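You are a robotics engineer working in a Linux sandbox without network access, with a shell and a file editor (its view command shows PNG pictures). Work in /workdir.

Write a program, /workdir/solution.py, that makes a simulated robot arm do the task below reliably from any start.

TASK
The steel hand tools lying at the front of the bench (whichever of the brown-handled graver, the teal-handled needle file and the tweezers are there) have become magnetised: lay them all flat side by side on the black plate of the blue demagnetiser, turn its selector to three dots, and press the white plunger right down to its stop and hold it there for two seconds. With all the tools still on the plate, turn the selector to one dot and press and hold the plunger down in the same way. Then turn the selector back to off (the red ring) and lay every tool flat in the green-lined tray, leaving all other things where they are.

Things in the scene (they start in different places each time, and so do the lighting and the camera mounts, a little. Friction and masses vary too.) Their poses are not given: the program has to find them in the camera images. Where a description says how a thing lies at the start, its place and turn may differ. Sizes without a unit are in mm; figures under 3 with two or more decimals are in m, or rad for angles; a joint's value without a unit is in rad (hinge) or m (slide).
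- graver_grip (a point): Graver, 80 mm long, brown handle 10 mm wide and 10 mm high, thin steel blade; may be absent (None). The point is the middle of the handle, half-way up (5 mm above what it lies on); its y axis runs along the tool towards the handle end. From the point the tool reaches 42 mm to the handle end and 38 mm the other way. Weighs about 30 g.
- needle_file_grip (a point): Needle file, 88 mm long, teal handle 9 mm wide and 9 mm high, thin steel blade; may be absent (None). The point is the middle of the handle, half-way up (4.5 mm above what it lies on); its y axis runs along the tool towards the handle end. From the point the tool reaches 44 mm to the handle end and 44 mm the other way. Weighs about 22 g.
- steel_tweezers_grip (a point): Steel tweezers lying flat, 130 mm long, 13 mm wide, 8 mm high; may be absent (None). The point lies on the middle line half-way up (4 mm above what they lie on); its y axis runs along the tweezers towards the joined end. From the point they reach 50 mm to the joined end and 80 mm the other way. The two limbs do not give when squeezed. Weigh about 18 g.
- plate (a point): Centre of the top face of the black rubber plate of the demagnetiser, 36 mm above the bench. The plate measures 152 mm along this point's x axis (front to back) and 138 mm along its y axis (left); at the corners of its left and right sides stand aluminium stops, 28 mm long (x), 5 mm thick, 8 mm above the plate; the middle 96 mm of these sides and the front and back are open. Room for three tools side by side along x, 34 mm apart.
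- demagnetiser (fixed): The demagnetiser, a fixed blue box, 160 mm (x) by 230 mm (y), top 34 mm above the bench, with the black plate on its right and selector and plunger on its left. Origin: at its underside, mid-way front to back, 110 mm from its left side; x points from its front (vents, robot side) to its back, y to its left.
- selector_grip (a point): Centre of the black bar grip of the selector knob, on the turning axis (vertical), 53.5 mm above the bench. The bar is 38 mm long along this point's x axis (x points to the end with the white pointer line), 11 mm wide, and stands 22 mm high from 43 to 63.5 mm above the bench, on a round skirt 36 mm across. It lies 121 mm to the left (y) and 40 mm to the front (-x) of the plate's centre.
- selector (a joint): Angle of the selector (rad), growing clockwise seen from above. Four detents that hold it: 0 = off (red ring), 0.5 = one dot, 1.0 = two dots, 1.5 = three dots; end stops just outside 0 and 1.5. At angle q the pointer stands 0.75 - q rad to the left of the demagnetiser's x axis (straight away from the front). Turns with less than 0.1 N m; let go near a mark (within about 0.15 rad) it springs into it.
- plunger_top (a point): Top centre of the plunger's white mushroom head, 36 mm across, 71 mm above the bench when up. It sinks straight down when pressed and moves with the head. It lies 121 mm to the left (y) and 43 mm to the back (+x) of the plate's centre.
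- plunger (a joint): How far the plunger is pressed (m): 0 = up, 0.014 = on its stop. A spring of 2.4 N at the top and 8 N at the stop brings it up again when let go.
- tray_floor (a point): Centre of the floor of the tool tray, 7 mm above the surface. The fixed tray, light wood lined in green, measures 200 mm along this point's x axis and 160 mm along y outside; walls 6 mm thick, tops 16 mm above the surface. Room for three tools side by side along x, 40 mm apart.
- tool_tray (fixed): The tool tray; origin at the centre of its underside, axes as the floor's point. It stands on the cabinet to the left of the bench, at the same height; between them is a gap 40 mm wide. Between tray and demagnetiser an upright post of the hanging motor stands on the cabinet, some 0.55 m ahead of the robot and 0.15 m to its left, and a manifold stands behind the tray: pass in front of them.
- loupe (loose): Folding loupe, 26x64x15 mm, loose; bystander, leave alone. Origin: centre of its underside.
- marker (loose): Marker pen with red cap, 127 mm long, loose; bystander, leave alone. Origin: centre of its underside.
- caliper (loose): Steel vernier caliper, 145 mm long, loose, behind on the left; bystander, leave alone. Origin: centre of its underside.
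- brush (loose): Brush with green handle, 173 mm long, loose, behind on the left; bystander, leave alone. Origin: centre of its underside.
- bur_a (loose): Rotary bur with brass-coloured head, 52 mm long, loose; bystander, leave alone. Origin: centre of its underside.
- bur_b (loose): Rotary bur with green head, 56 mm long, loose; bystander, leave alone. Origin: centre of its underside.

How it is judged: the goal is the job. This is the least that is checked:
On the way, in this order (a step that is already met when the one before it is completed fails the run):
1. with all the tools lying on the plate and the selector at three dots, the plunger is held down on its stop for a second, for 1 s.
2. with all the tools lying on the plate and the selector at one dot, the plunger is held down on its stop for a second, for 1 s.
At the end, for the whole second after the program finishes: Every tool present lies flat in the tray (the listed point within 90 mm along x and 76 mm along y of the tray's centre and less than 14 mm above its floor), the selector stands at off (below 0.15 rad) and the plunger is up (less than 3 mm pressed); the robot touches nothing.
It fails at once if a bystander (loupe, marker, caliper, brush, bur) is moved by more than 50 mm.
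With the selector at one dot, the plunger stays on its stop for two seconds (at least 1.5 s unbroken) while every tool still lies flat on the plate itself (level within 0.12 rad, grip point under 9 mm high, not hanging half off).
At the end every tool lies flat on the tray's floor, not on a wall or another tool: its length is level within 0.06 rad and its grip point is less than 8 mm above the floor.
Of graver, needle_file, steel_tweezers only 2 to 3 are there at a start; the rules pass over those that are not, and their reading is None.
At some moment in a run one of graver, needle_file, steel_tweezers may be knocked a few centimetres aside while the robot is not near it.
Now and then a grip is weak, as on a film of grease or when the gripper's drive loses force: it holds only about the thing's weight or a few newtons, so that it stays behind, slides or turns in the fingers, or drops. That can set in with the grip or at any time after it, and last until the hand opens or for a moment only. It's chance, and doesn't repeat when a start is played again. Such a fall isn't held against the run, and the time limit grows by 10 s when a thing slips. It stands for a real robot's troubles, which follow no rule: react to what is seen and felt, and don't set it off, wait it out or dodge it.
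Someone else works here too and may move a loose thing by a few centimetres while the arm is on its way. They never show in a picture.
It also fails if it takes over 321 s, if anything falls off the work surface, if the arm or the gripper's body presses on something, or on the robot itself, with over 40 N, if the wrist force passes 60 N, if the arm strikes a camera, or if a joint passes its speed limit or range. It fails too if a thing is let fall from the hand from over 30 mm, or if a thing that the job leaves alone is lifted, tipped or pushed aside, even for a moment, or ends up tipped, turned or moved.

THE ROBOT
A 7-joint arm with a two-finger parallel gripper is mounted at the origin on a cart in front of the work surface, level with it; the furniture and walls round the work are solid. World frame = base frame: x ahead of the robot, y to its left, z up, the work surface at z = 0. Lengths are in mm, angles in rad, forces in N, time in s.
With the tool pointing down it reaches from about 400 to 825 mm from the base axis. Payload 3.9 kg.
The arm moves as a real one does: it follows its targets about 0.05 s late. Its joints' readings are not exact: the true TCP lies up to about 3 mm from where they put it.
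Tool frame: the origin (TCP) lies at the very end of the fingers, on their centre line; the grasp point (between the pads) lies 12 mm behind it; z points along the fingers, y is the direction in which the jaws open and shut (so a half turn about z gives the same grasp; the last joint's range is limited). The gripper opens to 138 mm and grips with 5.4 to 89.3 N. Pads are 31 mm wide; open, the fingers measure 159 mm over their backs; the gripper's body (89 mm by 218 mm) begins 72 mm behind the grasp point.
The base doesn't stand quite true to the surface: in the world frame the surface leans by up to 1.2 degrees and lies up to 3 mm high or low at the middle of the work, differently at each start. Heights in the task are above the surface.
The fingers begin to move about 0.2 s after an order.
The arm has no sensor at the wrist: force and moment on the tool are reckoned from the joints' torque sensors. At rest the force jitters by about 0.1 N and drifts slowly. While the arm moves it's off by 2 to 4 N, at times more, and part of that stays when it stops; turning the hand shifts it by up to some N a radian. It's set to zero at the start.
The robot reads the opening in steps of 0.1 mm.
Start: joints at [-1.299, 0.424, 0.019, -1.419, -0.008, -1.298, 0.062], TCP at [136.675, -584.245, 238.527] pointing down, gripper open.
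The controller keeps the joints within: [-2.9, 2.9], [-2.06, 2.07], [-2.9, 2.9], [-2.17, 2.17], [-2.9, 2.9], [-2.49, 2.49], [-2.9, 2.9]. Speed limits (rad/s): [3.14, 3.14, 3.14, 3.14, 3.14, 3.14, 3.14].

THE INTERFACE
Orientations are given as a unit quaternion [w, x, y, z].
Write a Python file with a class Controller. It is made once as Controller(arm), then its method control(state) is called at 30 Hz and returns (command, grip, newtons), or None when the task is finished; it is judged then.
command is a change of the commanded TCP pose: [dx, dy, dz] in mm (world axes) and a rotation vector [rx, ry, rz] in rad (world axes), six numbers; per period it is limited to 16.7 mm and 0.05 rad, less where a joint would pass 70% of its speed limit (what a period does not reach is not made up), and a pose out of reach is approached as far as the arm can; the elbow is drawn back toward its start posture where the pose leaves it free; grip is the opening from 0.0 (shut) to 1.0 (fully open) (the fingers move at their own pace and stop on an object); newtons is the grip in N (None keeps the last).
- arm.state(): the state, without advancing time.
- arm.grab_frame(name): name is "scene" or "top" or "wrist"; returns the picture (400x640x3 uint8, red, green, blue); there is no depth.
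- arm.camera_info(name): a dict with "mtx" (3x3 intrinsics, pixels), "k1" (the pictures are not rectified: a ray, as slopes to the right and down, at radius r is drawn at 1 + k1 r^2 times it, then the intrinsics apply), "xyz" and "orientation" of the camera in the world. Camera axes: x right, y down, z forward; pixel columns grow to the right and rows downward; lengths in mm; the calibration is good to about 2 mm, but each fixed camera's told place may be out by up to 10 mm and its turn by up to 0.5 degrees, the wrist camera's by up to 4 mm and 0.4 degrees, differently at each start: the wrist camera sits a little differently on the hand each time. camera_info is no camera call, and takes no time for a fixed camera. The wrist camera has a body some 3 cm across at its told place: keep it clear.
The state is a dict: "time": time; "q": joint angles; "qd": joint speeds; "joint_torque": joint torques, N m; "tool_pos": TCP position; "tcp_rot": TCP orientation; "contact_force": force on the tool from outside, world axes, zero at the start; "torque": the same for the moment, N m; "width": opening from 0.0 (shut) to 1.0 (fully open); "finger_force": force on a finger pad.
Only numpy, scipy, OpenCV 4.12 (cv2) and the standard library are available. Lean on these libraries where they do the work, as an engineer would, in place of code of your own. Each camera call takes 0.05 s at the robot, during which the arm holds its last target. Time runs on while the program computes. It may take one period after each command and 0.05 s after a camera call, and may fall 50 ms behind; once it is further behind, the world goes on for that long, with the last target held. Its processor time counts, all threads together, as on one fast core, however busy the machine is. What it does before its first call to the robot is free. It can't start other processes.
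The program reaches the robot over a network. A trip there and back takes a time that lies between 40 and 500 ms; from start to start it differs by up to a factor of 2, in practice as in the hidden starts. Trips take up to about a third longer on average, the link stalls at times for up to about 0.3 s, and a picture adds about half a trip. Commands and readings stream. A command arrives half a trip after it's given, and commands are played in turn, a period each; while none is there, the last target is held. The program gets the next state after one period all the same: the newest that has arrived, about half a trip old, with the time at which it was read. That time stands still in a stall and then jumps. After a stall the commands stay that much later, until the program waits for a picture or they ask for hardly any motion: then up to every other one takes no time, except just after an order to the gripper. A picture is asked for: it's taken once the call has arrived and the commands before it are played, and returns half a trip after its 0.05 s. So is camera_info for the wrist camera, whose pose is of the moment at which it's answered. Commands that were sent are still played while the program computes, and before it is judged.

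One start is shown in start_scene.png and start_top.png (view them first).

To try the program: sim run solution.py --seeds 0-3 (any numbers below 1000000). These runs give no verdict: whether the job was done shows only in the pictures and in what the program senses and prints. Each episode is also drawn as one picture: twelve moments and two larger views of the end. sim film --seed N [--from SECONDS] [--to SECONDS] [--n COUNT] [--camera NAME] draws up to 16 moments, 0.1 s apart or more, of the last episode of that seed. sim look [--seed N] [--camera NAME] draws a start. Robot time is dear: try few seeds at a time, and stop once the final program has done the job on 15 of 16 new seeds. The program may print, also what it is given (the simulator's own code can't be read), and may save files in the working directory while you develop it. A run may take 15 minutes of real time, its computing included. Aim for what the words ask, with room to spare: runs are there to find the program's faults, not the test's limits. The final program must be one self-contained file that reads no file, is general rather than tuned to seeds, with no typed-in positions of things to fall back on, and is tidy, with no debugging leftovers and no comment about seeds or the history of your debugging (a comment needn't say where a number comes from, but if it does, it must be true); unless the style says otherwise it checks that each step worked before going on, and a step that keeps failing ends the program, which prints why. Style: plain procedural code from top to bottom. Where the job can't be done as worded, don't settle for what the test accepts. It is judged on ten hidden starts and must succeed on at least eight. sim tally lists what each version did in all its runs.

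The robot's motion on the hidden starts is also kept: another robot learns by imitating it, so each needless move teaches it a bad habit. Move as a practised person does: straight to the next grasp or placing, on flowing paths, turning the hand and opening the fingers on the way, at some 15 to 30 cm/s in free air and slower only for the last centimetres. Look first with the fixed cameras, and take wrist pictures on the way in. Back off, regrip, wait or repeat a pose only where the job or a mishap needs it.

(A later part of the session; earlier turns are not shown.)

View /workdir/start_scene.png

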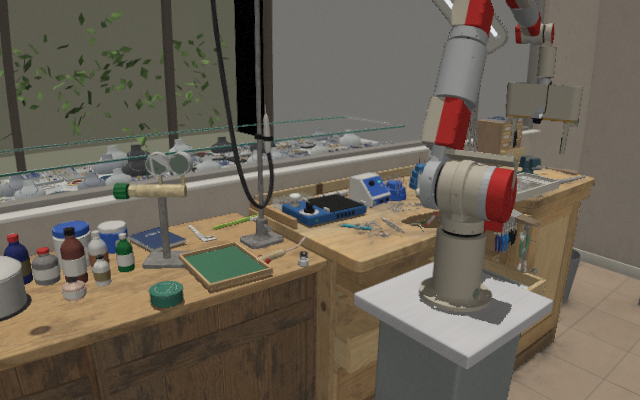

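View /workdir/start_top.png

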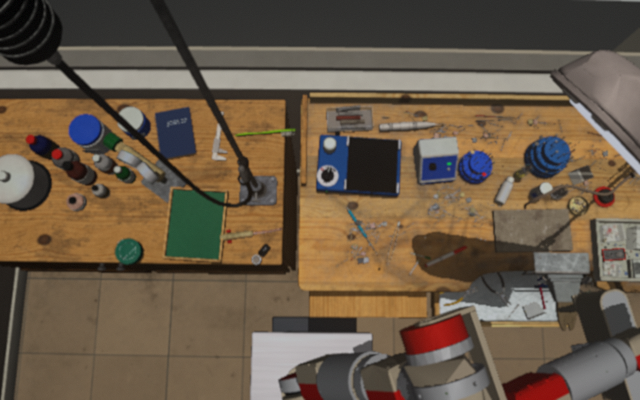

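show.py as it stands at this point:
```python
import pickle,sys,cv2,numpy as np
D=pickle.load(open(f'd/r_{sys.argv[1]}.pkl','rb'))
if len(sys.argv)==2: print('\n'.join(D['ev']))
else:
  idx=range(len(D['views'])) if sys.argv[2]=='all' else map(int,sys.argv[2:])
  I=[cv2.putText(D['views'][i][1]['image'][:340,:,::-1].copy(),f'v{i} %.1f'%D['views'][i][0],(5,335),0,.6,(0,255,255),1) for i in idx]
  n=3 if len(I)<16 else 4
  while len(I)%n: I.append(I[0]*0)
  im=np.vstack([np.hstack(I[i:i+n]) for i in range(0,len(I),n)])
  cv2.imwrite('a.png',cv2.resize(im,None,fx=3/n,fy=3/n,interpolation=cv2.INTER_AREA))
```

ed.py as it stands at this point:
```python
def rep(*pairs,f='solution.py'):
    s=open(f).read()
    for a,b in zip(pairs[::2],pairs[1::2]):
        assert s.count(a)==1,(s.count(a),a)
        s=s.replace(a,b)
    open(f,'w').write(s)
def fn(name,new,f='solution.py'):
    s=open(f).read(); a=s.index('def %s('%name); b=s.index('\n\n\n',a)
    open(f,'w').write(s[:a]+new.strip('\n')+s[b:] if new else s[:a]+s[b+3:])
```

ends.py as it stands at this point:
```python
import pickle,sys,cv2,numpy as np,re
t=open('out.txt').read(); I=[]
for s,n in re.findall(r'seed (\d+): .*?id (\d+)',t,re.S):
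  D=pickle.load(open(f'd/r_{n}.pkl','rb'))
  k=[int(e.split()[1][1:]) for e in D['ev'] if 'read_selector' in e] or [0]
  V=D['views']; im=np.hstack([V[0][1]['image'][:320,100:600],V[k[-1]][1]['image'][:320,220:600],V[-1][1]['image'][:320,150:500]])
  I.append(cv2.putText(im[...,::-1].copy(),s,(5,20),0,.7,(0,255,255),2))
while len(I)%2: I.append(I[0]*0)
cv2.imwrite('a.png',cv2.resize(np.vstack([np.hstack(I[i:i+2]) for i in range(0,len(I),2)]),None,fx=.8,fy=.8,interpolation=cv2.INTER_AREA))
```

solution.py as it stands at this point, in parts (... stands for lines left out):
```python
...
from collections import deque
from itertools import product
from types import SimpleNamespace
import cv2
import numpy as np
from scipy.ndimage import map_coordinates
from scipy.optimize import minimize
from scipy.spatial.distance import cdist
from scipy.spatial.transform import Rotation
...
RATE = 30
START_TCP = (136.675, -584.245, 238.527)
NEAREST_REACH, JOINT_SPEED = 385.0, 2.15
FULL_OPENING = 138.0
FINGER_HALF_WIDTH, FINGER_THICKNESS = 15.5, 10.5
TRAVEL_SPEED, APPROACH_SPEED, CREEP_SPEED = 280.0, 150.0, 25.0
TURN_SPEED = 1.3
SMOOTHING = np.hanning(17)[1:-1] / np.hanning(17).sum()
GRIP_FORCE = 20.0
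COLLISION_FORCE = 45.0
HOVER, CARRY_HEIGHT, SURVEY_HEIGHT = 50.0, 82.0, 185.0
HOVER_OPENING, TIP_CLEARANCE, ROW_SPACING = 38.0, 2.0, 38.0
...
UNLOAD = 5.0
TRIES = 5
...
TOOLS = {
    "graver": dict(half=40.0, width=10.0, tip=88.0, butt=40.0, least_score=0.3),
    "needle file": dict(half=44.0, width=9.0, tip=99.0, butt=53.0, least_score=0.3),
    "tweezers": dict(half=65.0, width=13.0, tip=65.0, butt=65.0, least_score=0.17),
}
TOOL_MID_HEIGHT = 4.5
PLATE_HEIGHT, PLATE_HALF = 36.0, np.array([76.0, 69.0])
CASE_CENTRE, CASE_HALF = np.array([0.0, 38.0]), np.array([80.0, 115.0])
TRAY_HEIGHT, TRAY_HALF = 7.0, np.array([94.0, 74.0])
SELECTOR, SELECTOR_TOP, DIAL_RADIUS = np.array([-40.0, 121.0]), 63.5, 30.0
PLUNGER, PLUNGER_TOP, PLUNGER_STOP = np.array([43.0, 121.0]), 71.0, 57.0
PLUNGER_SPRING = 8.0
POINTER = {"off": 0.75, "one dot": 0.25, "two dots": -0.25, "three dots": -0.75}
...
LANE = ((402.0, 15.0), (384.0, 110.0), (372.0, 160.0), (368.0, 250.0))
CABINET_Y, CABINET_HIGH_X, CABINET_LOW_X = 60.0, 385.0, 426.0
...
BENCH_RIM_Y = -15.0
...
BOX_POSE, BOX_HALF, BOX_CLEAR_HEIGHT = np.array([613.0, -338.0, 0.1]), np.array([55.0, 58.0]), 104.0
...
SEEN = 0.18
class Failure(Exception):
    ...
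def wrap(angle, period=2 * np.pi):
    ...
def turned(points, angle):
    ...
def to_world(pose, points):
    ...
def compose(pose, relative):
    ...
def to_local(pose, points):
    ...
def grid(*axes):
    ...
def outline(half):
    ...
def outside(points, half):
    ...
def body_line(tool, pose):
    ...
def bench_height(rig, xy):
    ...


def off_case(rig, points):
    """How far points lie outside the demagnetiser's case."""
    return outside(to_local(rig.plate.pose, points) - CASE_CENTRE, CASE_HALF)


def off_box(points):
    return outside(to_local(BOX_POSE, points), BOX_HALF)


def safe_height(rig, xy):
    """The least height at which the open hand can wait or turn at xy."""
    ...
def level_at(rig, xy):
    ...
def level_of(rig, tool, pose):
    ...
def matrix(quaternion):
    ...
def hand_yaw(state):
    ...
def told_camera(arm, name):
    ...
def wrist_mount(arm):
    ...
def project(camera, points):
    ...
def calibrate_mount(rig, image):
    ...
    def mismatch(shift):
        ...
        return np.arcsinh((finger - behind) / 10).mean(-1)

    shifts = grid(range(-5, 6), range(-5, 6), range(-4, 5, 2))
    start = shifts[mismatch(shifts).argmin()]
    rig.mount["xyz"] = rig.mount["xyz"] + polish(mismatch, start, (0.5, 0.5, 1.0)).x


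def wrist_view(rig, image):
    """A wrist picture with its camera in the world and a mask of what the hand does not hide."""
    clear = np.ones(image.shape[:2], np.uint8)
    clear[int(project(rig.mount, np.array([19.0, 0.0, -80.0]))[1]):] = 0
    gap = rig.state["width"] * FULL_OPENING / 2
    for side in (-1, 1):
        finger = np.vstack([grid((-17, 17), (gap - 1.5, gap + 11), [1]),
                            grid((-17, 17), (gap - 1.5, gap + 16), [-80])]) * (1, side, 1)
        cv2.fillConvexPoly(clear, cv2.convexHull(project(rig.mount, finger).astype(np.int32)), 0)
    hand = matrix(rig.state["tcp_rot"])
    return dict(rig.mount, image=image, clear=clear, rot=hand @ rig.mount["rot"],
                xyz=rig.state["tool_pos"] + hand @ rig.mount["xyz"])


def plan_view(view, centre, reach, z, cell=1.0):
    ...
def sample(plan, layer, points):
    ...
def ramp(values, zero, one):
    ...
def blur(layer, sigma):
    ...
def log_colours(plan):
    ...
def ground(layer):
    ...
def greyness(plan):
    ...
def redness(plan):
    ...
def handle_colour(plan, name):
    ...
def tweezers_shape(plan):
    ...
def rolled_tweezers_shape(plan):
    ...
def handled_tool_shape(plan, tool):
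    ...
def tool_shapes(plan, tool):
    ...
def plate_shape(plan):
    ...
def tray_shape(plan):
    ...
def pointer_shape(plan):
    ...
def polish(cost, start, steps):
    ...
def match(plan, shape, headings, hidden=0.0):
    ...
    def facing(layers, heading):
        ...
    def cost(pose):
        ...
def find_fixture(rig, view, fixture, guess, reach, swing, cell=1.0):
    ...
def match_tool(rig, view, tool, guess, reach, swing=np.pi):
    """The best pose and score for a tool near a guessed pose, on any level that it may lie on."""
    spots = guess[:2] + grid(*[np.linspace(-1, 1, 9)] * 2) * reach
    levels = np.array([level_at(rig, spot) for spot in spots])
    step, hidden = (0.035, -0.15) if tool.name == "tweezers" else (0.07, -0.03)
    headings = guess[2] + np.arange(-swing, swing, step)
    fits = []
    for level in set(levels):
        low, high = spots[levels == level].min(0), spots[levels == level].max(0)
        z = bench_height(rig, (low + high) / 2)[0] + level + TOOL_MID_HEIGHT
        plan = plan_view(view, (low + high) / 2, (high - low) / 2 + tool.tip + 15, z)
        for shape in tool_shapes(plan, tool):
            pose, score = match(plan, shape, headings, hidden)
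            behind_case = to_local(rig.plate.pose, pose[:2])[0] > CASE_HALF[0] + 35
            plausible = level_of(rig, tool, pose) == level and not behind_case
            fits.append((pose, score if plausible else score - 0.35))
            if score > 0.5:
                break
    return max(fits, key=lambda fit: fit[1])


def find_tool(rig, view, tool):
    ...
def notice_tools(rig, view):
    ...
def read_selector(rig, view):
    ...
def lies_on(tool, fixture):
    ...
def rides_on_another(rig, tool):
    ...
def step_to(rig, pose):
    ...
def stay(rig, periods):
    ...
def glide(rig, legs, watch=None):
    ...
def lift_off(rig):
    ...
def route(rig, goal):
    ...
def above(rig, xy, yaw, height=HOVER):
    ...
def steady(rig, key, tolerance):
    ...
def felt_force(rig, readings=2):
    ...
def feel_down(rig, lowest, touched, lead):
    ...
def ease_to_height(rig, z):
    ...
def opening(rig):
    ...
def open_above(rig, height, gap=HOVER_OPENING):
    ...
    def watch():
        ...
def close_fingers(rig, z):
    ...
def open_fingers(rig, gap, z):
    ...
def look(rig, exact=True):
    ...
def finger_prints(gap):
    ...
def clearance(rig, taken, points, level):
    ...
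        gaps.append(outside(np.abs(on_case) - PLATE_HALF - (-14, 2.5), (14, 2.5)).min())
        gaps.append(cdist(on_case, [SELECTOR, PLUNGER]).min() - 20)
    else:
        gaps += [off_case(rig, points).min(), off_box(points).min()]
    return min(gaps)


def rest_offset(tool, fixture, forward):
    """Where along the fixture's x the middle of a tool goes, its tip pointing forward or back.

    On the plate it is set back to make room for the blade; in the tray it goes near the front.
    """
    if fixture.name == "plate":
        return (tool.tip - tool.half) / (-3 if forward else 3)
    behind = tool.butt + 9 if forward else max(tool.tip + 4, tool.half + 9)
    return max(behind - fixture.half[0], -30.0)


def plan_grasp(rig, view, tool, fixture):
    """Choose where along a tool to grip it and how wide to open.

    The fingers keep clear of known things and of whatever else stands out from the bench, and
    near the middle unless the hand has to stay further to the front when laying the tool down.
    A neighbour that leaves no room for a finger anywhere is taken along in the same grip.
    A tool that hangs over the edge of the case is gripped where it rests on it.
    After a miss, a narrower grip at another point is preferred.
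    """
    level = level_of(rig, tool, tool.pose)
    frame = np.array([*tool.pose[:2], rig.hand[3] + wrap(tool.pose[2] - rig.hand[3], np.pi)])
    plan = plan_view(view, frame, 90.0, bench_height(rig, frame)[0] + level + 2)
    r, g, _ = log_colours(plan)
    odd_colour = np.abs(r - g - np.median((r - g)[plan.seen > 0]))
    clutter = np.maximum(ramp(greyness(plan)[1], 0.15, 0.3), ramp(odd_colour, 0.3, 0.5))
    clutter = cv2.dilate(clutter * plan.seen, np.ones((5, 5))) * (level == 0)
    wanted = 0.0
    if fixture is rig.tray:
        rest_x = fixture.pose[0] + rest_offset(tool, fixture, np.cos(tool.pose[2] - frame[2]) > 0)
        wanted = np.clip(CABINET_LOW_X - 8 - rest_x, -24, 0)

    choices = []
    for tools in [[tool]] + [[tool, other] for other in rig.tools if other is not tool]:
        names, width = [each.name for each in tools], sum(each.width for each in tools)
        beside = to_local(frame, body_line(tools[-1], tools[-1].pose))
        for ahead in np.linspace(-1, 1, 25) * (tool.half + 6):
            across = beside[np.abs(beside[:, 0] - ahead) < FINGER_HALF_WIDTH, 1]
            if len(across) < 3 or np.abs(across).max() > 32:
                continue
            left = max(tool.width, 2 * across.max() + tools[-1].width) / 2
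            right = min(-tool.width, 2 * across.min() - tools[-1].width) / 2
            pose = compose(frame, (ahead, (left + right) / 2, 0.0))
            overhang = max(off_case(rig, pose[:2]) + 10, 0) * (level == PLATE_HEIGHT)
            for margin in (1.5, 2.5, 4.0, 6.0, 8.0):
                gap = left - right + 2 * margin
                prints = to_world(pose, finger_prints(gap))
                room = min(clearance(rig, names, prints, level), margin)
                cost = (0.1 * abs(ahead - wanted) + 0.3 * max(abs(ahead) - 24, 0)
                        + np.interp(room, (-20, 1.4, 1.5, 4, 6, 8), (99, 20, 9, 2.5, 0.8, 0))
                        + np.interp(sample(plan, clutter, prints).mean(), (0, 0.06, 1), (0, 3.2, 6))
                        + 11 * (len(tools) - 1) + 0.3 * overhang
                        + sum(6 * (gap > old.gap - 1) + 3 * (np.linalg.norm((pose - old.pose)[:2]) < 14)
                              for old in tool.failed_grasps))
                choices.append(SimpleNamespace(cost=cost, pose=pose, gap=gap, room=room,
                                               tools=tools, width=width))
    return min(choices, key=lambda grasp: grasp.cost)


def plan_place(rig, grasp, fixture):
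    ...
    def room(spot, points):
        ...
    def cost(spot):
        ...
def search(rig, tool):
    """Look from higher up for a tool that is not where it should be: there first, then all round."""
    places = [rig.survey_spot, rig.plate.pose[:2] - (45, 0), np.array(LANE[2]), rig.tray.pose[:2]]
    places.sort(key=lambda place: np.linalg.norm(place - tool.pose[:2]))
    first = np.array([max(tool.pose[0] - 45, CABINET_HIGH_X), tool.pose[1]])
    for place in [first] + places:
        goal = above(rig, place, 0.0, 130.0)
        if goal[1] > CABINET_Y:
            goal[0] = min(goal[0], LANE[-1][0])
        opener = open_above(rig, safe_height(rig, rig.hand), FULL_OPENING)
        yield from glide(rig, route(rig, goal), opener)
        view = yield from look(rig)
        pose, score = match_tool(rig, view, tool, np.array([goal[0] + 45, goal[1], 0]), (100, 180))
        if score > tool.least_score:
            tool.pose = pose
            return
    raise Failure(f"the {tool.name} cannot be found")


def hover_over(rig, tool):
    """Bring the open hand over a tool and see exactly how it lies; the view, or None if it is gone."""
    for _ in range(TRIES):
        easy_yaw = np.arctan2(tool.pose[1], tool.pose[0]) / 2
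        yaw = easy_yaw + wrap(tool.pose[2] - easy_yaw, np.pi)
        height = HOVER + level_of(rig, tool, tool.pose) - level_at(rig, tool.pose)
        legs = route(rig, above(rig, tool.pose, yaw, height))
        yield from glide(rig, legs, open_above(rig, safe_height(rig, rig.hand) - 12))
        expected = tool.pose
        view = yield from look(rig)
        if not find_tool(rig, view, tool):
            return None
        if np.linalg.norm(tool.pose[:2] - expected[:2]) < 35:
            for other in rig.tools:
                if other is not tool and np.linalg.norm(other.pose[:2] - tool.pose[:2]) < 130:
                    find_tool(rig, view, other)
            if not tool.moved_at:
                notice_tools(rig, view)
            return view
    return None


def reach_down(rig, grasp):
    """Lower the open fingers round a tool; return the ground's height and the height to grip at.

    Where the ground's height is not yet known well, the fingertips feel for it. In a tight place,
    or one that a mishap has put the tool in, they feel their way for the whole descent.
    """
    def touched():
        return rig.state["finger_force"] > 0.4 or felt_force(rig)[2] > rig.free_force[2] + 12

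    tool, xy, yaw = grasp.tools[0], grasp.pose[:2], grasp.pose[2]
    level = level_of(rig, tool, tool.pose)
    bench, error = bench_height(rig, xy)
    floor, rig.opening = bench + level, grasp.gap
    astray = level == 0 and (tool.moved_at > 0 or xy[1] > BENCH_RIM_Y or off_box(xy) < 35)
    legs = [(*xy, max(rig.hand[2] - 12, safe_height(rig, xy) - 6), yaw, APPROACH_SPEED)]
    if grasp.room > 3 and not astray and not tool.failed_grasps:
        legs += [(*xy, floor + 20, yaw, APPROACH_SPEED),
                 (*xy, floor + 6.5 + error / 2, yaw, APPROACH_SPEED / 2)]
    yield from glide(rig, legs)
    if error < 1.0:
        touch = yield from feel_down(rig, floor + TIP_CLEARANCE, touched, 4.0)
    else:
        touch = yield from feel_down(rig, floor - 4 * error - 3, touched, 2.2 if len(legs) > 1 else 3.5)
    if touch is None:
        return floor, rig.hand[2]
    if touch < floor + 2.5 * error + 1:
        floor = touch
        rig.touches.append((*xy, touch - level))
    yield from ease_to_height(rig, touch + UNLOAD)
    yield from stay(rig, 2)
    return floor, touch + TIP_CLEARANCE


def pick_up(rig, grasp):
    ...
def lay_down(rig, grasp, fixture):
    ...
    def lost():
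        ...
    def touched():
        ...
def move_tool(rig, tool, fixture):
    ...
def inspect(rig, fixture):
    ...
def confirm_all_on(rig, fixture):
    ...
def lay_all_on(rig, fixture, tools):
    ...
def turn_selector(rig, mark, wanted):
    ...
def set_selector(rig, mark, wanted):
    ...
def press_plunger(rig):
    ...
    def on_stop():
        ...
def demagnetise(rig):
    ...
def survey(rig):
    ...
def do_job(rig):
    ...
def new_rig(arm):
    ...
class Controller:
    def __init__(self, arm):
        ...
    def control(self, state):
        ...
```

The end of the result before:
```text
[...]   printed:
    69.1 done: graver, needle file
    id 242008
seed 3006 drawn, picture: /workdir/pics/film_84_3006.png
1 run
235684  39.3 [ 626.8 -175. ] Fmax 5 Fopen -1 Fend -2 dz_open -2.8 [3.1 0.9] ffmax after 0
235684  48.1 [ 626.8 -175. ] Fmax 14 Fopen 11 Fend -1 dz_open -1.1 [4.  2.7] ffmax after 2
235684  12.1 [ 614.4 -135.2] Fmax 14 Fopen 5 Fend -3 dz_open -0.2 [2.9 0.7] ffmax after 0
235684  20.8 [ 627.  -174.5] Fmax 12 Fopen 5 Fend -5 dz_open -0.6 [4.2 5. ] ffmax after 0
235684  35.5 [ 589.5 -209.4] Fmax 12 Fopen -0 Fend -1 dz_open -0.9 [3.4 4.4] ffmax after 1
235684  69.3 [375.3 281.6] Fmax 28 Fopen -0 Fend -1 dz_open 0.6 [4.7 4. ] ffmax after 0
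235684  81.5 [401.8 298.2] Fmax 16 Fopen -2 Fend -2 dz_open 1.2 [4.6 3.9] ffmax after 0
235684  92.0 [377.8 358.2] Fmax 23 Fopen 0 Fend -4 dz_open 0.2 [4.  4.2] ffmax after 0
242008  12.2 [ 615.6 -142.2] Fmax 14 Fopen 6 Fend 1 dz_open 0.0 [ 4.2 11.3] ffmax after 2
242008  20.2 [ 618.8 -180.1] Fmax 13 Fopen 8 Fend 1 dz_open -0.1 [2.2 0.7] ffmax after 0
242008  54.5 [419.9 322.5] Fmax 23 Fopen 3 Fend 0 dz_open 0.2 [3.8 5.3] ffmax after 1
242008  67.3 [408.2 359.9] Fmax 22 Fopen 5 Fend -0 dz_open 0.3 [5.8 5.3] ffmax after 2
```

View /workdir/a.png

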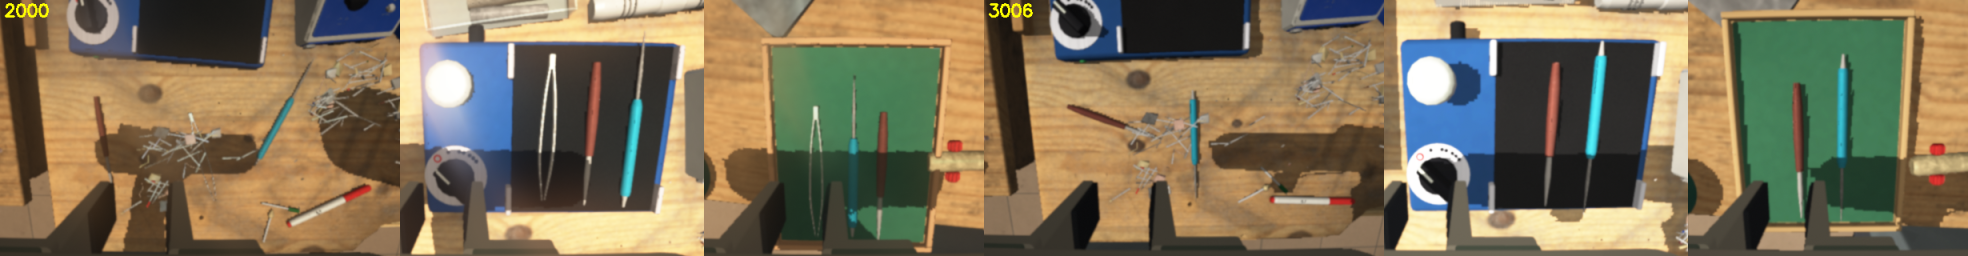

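```bash
cd /workdir && sim run solution.py --seeds 4000-4007 2>&1 | tee out.txt; python3 -c "
import cv2;print(cv2.imread(__import__('glob').glob('pics/film_*_4000.png')[0]).shape)"
```

```text
seed 4000: ran (71.1 s, 3.09 s of it while the program computed)
  peaks (forces smoothed over 0.04 s; joint_speed as a share of its limit): {'wrist_N': 24.67, 'joint_speed': 0.44}; upsets: ['needle_file was moved 28 mm at 3.4 s', 'steel_tweezers knocked at 52.5 s']
  printed:
    done: tweezers, needle file
seed 4001: ran (84.53 s, 2.98 s of it while the program computed)
  peaks (forces smoothed over 0.04 s; joint_speed as a share of its limit): {'wrist_N': 21.06, 'joint_speed': 0.37}; upsets: ['graver knocked at 61.9 s']
  printed:
    done: tweezers, needle file, graver
seed 4002: ran (70.34 s, 2.96 s of it while the program computed)
  peaks (forces smoothed over 0.04 s; joint_speed as a share of its limit): {'wrist_N': 24.78, 'joint_speed': 0.47}; upsets: ['graver was moved 17 mm at 2.4 s', 'graver knocked at 58.3 s']
  printed:
    done: tweezers, graver
seed 4003: ran (79.9 s, 4.47 s of it while the program computed)
  peaks (forces smoothed over 0.04 s; joint_speed as a share of its limit): {'wrist_N': 24.19, 'joint_speed': 0.4}; upsets: ['graver knocked at 62.1 s']
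  printed:
    the graver is not where it was
    stopped: the graver cannot be found
seed 4004: ran (70.98 s, 2.77 s of it while the program computed)
  peaks (forces smoothed over 0.04 s; joint_speed as a share of its limit): {'wrist_N': 18.16, 'joint_speed': 0.39}; upsets: ['graver was moved 32 mm at 1.9 s', 'needle_file knocked at 51.9 s']
  printed:
    done: needle file, graver
seed 4005: ran (88.98 s, 3.83 s of it while the program computed)
  peaks (forces smoothed over 0.04 s; joint_speed as a share of its limit): {'wrist_N': 20.85, 'joint_speed': 0.4}
  printed:
    done: tweezers, needle file, graver
seed 4006: ran (67.48 s, 2.44 s of it while the program computed)
  peaks (forces smoothed over 0.04 s; joint_speed as a share of its limit): {'wrist_N': 19.68, 'joint_speed': 0.37}
  printed:
    done: tweezers, graver
seed 4007: ran (92.88 s, 4.18 s of it while the program computed)
  peaks (forces smoothed over 0.04 s; joint_speed as a share of its limit): {'wrist_N': 20.74, 'joint_speed': 0.37}; upsets: ['graver was moved 26 mm at 2.0 s', 'needle_file knocked at 61.2 s']
  printed:
    done: tweezers, needle file, graver
seed 4000 drawn, picture: /workdir/pics/film_92_4000.png
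seed 4001 drawn, picture: /workdir/pics/film_92_4001.png
seed 4002 drawn, picture: /workdir/pics/film_92_4002.png
seed 4003 drawn, picture: /workdir/pics/film_92_4003.png
seed 4004 drawn, picture: /workdir/pics/film_92_4004.png
seed 4005 drawn, picture: /workdir/pics/film_92_4005.png
seed 4006 drawn, picture: /workdir/pics/film_92_4006.png
seed 4007 drawn, picture: /workdir/pics/film_92_4007.png
8 run
(1125, 1200, 3)
```

View /workdir/pics/film_92_4003.png

```bash
cd /workdir && sim film --seed 4003 --from 65 --to 74 --n 6 --camera wrist
```

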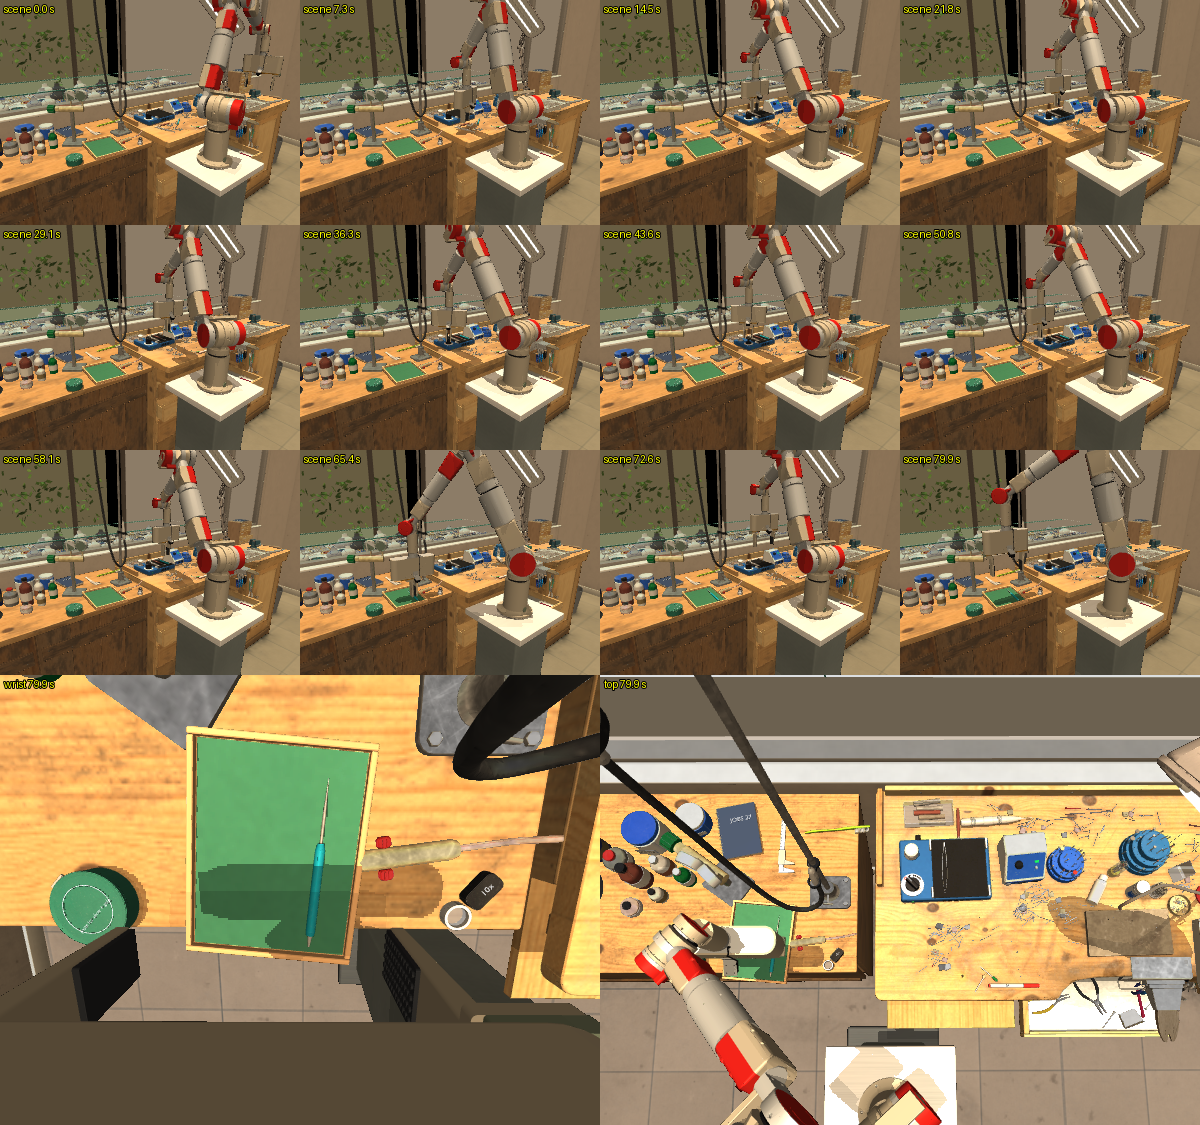

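```text
picture: /workdir/pics/part_3_4003.png
```

View /workdir/pics/part_3_4003.png

```bash
cd /workdir && sim film --seed 4003 --from 70.3 --to 70.4 --n 1 --camera wrist; sim film --seed 4003 --from 61.9 --to 63 --n 4 --camera top; cat solution.py hooks.py > dev.py; sim run dev.py --seeds 4003
```

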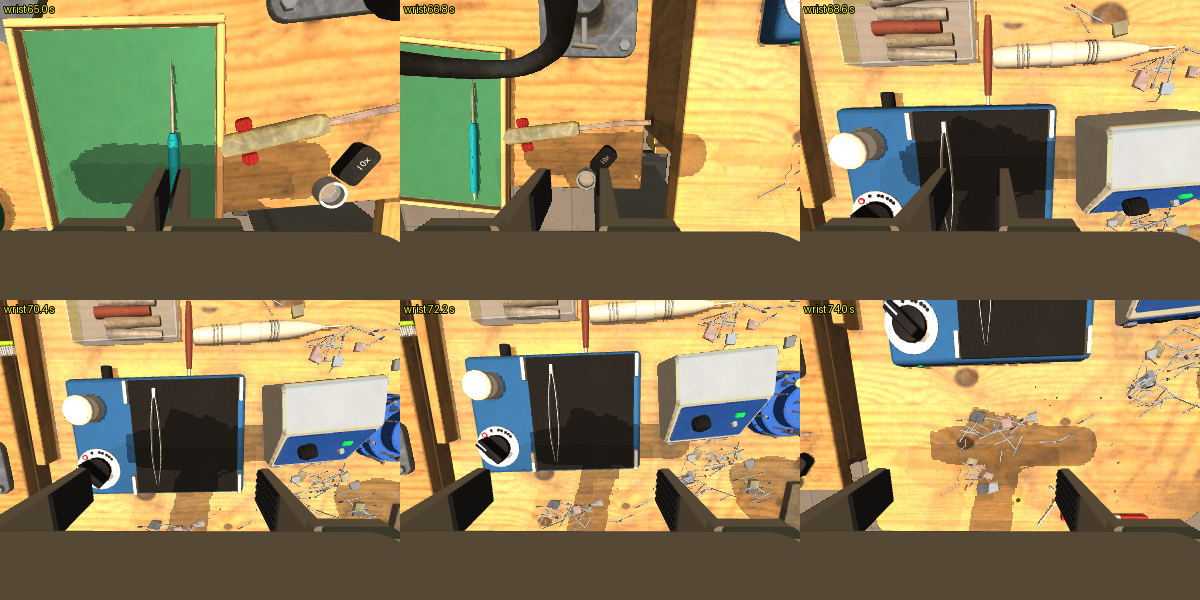

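```text
picture: /workdir/pics/part_4_4003.png
picture: /workdir/pics/part_5_4003.png
seed 4003: ran (79.98 s, 2.96 s of it while the program computed)
  peaks (forces smoothed over 0.04 s; joint_speed as a share of its limit): {'wrist_N': 25.35, 'joint_speed': 0.63}; upsets: ['graver knocked at 60.8 s']
  printed:
    68.9 the graver is not where it was
    78.4 stopped: the graver cannot be found
    id 228603
seed 4003 drawn, picture: /workdir/pics/film_93_4003.png
1 run
```

```bash
cd /workdir && python3 show.py 228603 | tail -32; cat > t11.py <<'E'
import pickle,numpy as np,solution as S,cv2
D=pickle.load(open('d/r_228603.pkl','rb'));print(D['fix'][0]); V=[v for t,v in D['views'] if t>68][:2]
ims=[]
for v in V:
  pl=S.plan_view(v,(700,-160),130.,4.,.4); im=np.clip(pl.rgb[...,::-1],0,255).astype(np.uint8).copy()
  for x in range(600,830,20): cv2.putText(im,str(x),(0,int((x-570)/.4)+4),0,.4,(0,0,255))
  for y in range(-280,-30,20): cv2.putText(im,str(y),(int((y+290)/.4)-15,10),0,.4,(0,0,255))
  ims.append(im)
cv2.imwrite('a.png',np.hstack(ims))
E
python3 t11.py
```

View /workdir/a.png

View /workdir/pics/part_5_4003.png

View /workdir/start_scene.png

```text
55.4 v10 look [547.07 -55.01  96.52   0.02] [-0.28 -0.47  1.44]
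55.4 v10 match_tool tweezers [ 592.64 -138.56    3.13] 0.96 d [ 0.05 -0.76]
55.4 v10 match_tool graver [ 605.08 -176.74    3.16] 0.94 d [-0.78 -0.51]
55.4 v10 match_tool needle file [ 573.49 -215.27    0.01] 0.93 d [ 0.02 -0.71]
55.4 v10 read_selector off
56.9 v11 look [ 573.49 -215.27   86.74    0.01] [ 0.27  0.6  -0.31]
56.9 v11 match_tool needle file [ 574.08 -212.83    0.02] 0.95 d [0.59 2.44]
56.9 v11 match_tool tweezers [ 593.08 -135.62    3.16] 0.83 d [0.44 2.94]
56.9 v11 match_tool graver [ 608.43 -173.92    3.16] 0.7 d [3.35 2.82]
56.9 v11 plan_grasp [0. 0.] 25.000000000000025 1 0.0
58.4 v11 feel_down None low 38.7 ff 0.0 F -2.0 [ 574.08 -212.83   38.7     0.02] [0.7  0.32]
59.1 v11 close_fingers 9.0 [-0.1   0.01 -0.31] 19.988953471183777
59.1 v11 plan_place [372.04 291.53  -0.08] 20.986262538159608
63.2 v12 look [372.04 291.53  52.    -0.08] [-0.14  0.03 -0.02]
63.2 v12 find_fixture tray True [407.51 327.89  -0.1 ]
63.2 v12 plan_place [373.76 293.17  -0.1 ] 20.98626253815963
65.0 v12 feel_down 0.6 low -16.3 ff 20.0 F 7.4 [373.76 293.17  -2.62  -0.1 ] [-5.02  2.58]
68.9 v13 look [ 608.43 -173.92   86.06    0.02] [ 0.59 -0.02  0.4 ]
68.9 v13 match_tool graver [ 585.71 -194.36    3.02] -0.16 d [-22.71 -20.44]
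68.9 v13 match_tool graver [ 718.93 -176.24    6.24] 0.27 d [110.51  -2.32]
68.9 v13 the graver is not where it was
70.5 v14 look [ 563.43 -173.92  166.16    0.  ] [-1.09 -1.89 -0.16]
70.5 v14 match_tool graver [ 712.05 -175.26   -0.04] 0.2 d [103.62  -1.34]
71.7 v15 look [ 544.55 -175.16  166.23    0.  ] [ 0.76 -0.48  0.02]
71.7 v15 match_tool graver [ 691.06 -177.41   -0.05] 0.1 d [101.5   -2.25]
73.5 v16 look [ 400.   -130.1   129.79    0.  ] [ 0.3  -0.3   0.61]
73.5 v16 match_tool graver [567.75 -51.01   1.62] -0.0 d [122.75  79.09]
75.7 v17 look [368.   160.   124.43   0.  ] [ 0.21 -4.79  0.39]
75.7 v17 match_tool graver [408.54 204.41  -1.45] 0.13 d [-4.46 44.41]
78.4 v18 look [368.   327.89 128.36   0.  ] [ 1.9  -3.11  0.08]
78.4 v18 match_tool graver [405.65 197.53  -1.44] 0.11 d [  -7.35 -130.36]
78.4 v18 stopped: the graver cannot be found
[ 5.89554004e+02 -1.75159201e+02  2.05593760e-02]
```

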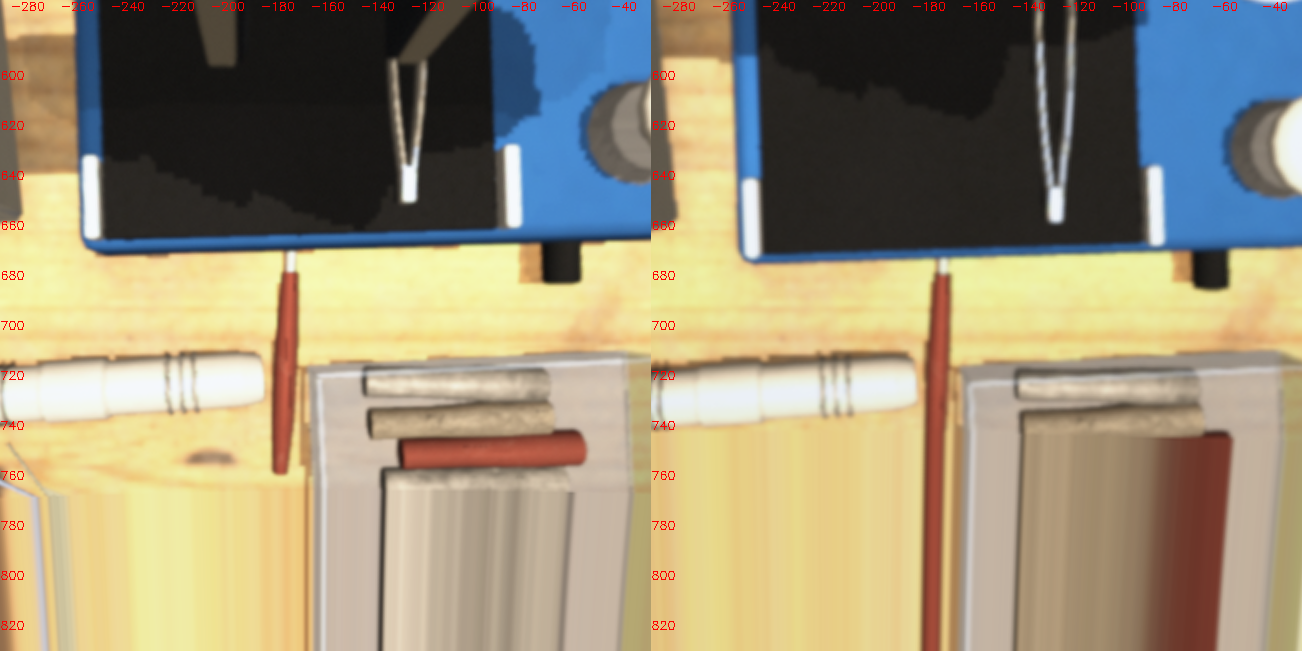

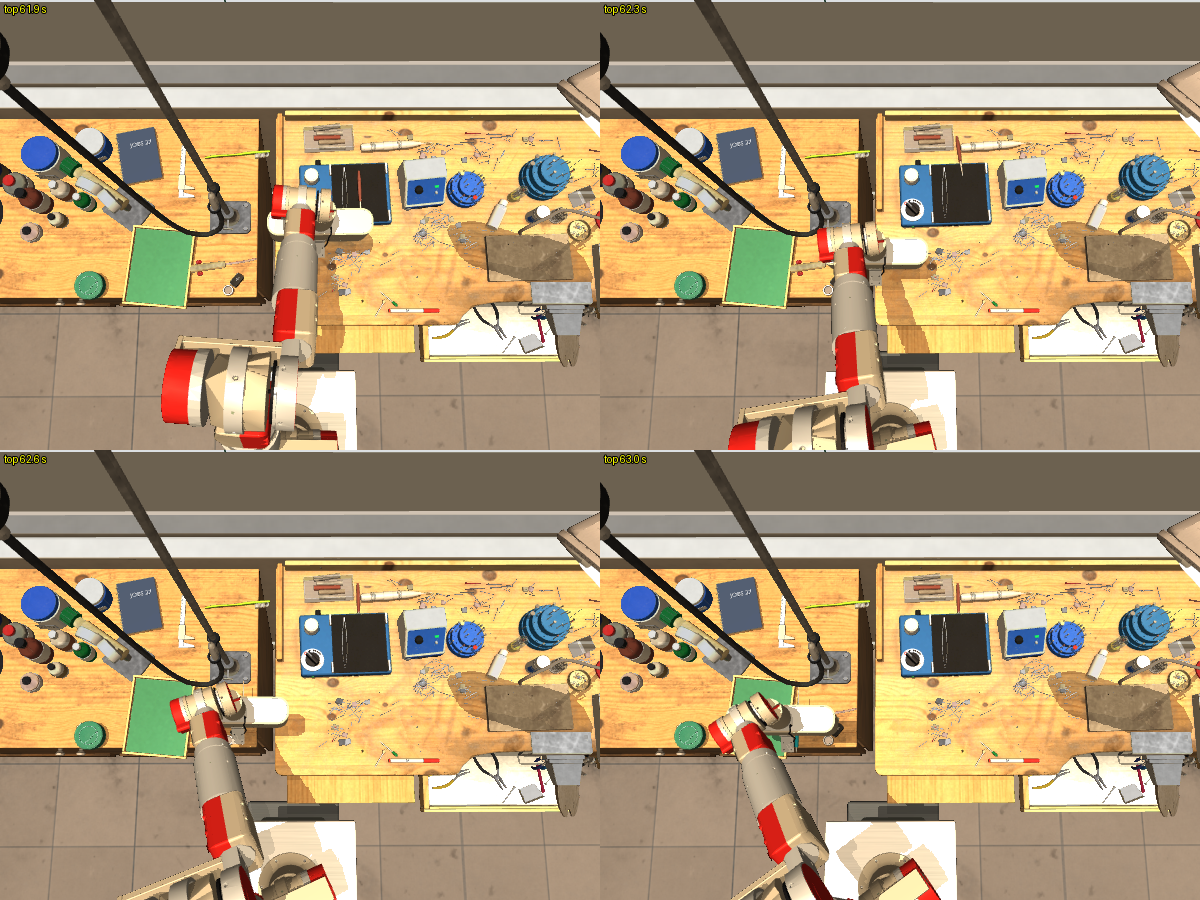

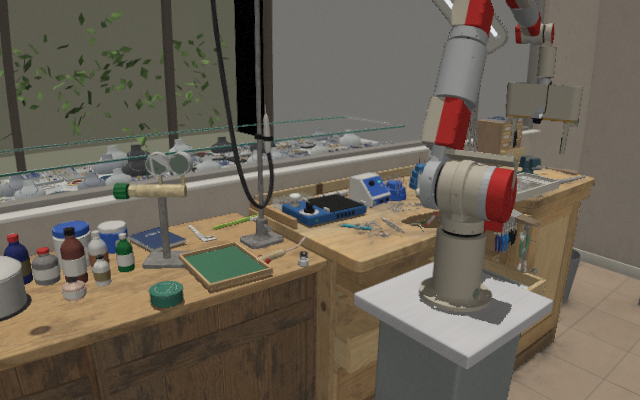

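```bash
cd /workdir && cat > e.py <<'E'
from ed import *
rep('''def off_box(points):''','''def behind_case(rig, points):
    """How far points lie beyond the back of the case."""
    return to_local(rig.plate.pose, points)[..., 0] - CASE_HALF[0]


def off_box(points):''',
'''        for shape in tool_shapes(plan, tool):
''','''        if level != PLATE_HEIGHT:
            case = to_world(rig.plate.pose, CASE_CENTRE + grid((-1, 1), (-1, 1)) * CASE_HALF)
            blank_out(plan.seen, (case - plan.corner)[:, ::-1])
        for shape in tool_shapes(plan, tool):
''',
'''            behind_case = to_local(rig.plate.pose, pose[:2])[0] > CASE_HALF[0] + 35
            plausible = level_of(rig, tool, pose) == level and not behind_case
''','''            too_far_back = behind_case(rig, body_line(tool, pose)).min() > 35
            plausible = level_of(rig, tool, pose) == level and not too_far_back
''',
'''        cv2.fillConvexPoly(clear, cv2.convexHull(project(rig.mount, finger).astype(np.int32)), 0)
''','''        blank_out(clear, project(rig.mount, finger))
''','''def wrist_view(''','''def blank_out(mask, pixels):
    cv2.fillConvexPoly(mask, cv2.convexHull(pixels.astype(np.int32)), 0)


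def wrist_view(''',
'''    places = [rig.survey_spot, rig.plate.pose[:2] - (45, 0), np.array(LANE[2]), rig.tray.pose[:2]]
''','''    places = [rig.survey_spot, *to_world(rig.plate.pose, [(-45, 0), (35, 0)]),
              np.array(LANE[2]), rig.tray.pose[:2]]
''',
'''        height = HOVER + level_of(rig, tool, tool.pose) - level_at(rig, tool.pose)
        legs = route(rig, above(rig, tool.pose, yaw, height))
''','''        xy = tool.pose[:2]
        if on_or_behind_case(rig, tool):
            xy = to_world(rig.plate.pose, np.clip(to_local(rig.plate.pose, xy), *case_top))
        legs = route(rig, above(rig, xy, yaw))
''',
'''None if it is gone."""
''','''None if it is gone."""
    case_top = CASE_CENTRE - CASE_HALF + 1, CASE_CENTRE + CASE_HALF - 1
''',
'''def rest_offset(''','''def on_or_behind_case(rig, tool):
    """For such a tool the hand keeps to the case as far as it can: the bench behind is crowded."""
    return level_of(rig, tool, tool.pose) == PLATE_HEIGHT or behind_case(rig, tool.pose[:2]) > 0


def rest_offset(''',
"    A tool that hangs over the edge of the case is gripped where it rests on it.\n","",
"overhang = max(off_case(rig, pose[:2]) + 10, 0) * (level == PLATE_HEIGHT)","past_edge = max(off_case(rig, pose[:2]) + 10, 0) * on_or_behind_case(rig, tool)",
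"0.3 * overhang","0.5 * past_edge",
'''    legs = [(*xy, max(rig.hand[2] - 12, safe_height(rig, xy) - 6), yaw, APPROACH_SPEED)]
    if grasp.room > 3 and not astray and not tool.failed_grasps:
''','''    legs = [(*xy, max(z - 12, safe_height(rig, xy) - 6), yaw, APPROACH_SPEED)
            for z in (rig.hand[2], min(rig.hand[2], floor + HOVER))]
    clear_way = grasp.room > 3 and not astray and not tool.failed_grasps
    if clear_way:
''',"2.2 if len(legs) > 1 else 3.5","2.2 if clear_way else 3.5")
E
python3 e.py; awk 'length>105' solution.py; python3 t4.py; cat solution.py hooks.py > dev.py; sim run dev.py --seeds 4003 | tee out.txt;python3 show.py 228603 | tail -32; python3 ends.py
```

View /workdir/a.png

```text
506
(0.3, 0.31, 'g', '242008', 9, 1, 0, [618.0, -137.0])
(0.33, 0.37, 'n', '232907', 6, 3, 0, [599.0, -168.0])
(0.34, 0.33, 'n', '235684', 6, 1, 0, [442.0, -269.0])
(0.34, 0.34, 'g', '198487', 11, 0, 0, [632.0, -165.0])
(0.36, 0.36, 'n', '251972', 15, 1, 0, [638.0, -174.0])
(0.36, 0.37, 'n', '256329', 12, 0, 0, [649.0, -158.0])
(0.36, 0.39, 'n', '207592', 11, 13, 0, [639.0, -162.0])
(0.37, 0.41, 'g', '226153', 11, 2, 0, [579.0, -171.0])
moved
(0.36, 0.39, 'n', '207592', 11, 13, 0, [639.0, -162.0])
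(0.48, 0.34, 'g', '235684', 3, 28, 0, [449.0, -43.0])
(0.65, 0.5, 'g', '235684', 8, 24, 0, [658.0, -177.0])
(0.72, 0.52, 'g', '235684', 11, 20, 0, [652.0, -177.0])
(0.69, 0.68, 'g', '275094', 14, 11, 0, [374.0, 324.0])
false
(0.13, 'g', '238504', 1, [389.0, -186.0])
(0.13, 'g', '254820', 1, [492.0, -116.0])
(0.13, 'n', '254820', 1, [489.0, -99.0])
(0.17, 'g', '228603', 5, [292.0, -333.0])
(0.24, 'g', '232780', 5, [346.0, -385.0])
(0.24, 'g', '276902', 1, [324.0, -378.0])
87 [0.4159655  0.4561758  0.52037632 0.52288866 0.53266609] [0.07589186 0.07726299 0.08193467 0.08896331 0.12919324]
seed 4003: ran (101.32 s, 2.07 s of it while the program computed)
  peaks (forces smoothed over 0.04 s; joint_speed as a share of its limit): {'wrist_N': 23.64, 'joint_speed': 0.58}; upsets: ['graver knocked at 60.7 s']
  printed:
    73.1 missed the graver: the fingers stopped at 0.5 mm
    77.5 missed the graver: the fingers stopped at 0.5 mm
    99.8 done: tweezers, graver, needle file
    id 228603
seed 4003 drawn, picture: /workdir/pics/film_94_4003.png
1 run
74.9 v15 look [ 668.67 -176.31   86.21   -0.07] [ 0.36 -0.83 -0.21]
74.9 v15 match_tool graver [ 718.12 -175.27    3.07] 0.73 d [-0.53 -0.01]
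74.9 v15 plan_grasp [23. -0.] 22.000000000000025 1 23.9
76.7 v15 feel_down 24.7 low 2.2 ff 1.4 F 0.6 [ 695.17 -173.69   21.27   -0.07] [0.16 0.76]
77.5 v15 close_fingers 0.5 [ 1.04  5.96 -3.72] 0.0
77.5 v15 missed the graver: the fingers stopped at 0.5 mm
79.1 v16 look [ 668.67 -176.31   86.21   -0.07] [ 0.13 -0.02  0.24]
79.1 v16 match_tool graver [ 718.57 -174.73    3.07] 0.72 d [0.45 0.54]
79.1 v16 plan_grasp [26.83 -0.  ] 18.00000000000002 1 28.1
81.9 v16 feel_down None low 2.1 ff 0.0 F -0.4 [ 691.81 -172.77    2.15   -0.07] [0.15 0.74]
82.4 v16 close_fingers 9.5 [-0.24  0.12 -0.3 ] 19.973739981651306
82.4 v16 plan_place [378.36 330.44  -0.09] 17.22505599079559
86.2 v17 look [378.36 330.44  49.    -0.09] [ 3.27 -4.66  0.51]
86.2 v17 match_tool needle file [369.97 287.66  -0.1 ] 0.92 d [-5.57 -5.86]
86.2 v17 plan_place [378.36 330.44  -0.09] 23.53558036076085
87.8 v17 feel_down -0.9 low -13.5 ff 20.0 F 5.9 [378.36 330.44  -4.2   -0.09] [-10.19   0.58]
91.8 v18 look [ 593.37 -136.01   85.59    0.01] [ 0.75 -0.13  0.51]
91.8 v18 match_tool tweezers [ 592.16 -136.94    3.14] 0.92 d [-1.21 -0.93]
91.8 v18 plan_grasp [0. 0.] 29.00000000000002 1 0.0
93.1 v18 feel_down None low 37.6 ff 0.0 F -1.3 [ 592.16 -136.94   37.61   -0.  ] [-0.39  0.34]
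93.6 v18 close_fingers 12.3 [-0.27  0.02 -0.72] 20.00579210099886
93.6 v18 plan_place [390.64 367.47  -0.09] 15.690787609235684
97.0 v19 look [385.   367.47  49.    -0.09] [ 1.78 -2.01  0.23]
97.0 v19 match_tool graver [403.68 323.12   3.04] 0.88 d [-1.94 -5.33]
97.0 v19 match_tool needle file [370.01 287.09  -0.1 ] 0.93 d [ 0.04 -0.57]
97.0 v19 plan_place [390.64 367.47  -0.09] 19.33122546881814
98.2 v19 feel_down -1.1 low -13.6 ff 20.1 F 9.5 [390.64 367.47  -4.34  -0.09] [-10.46   0.53]
99.8 v20 look [385.   367.47  67.08  -0.09] [-0.24 -0.4   0.48]
99.8 v20 match_tool tweezers [390.57 366.22   3.04] 0.99 d [-1.34 -1.04]
99.8 v20 match_tool graver [402.63 325.13   3.05] 0.85 d [-1.06  2.01]
99.8 v20 match_tool needle file [368.61 288.96  -0.1 ] 0.93 d [-1.4   1.86]
99.8 v20 done: tweezers, graver, needle file
```

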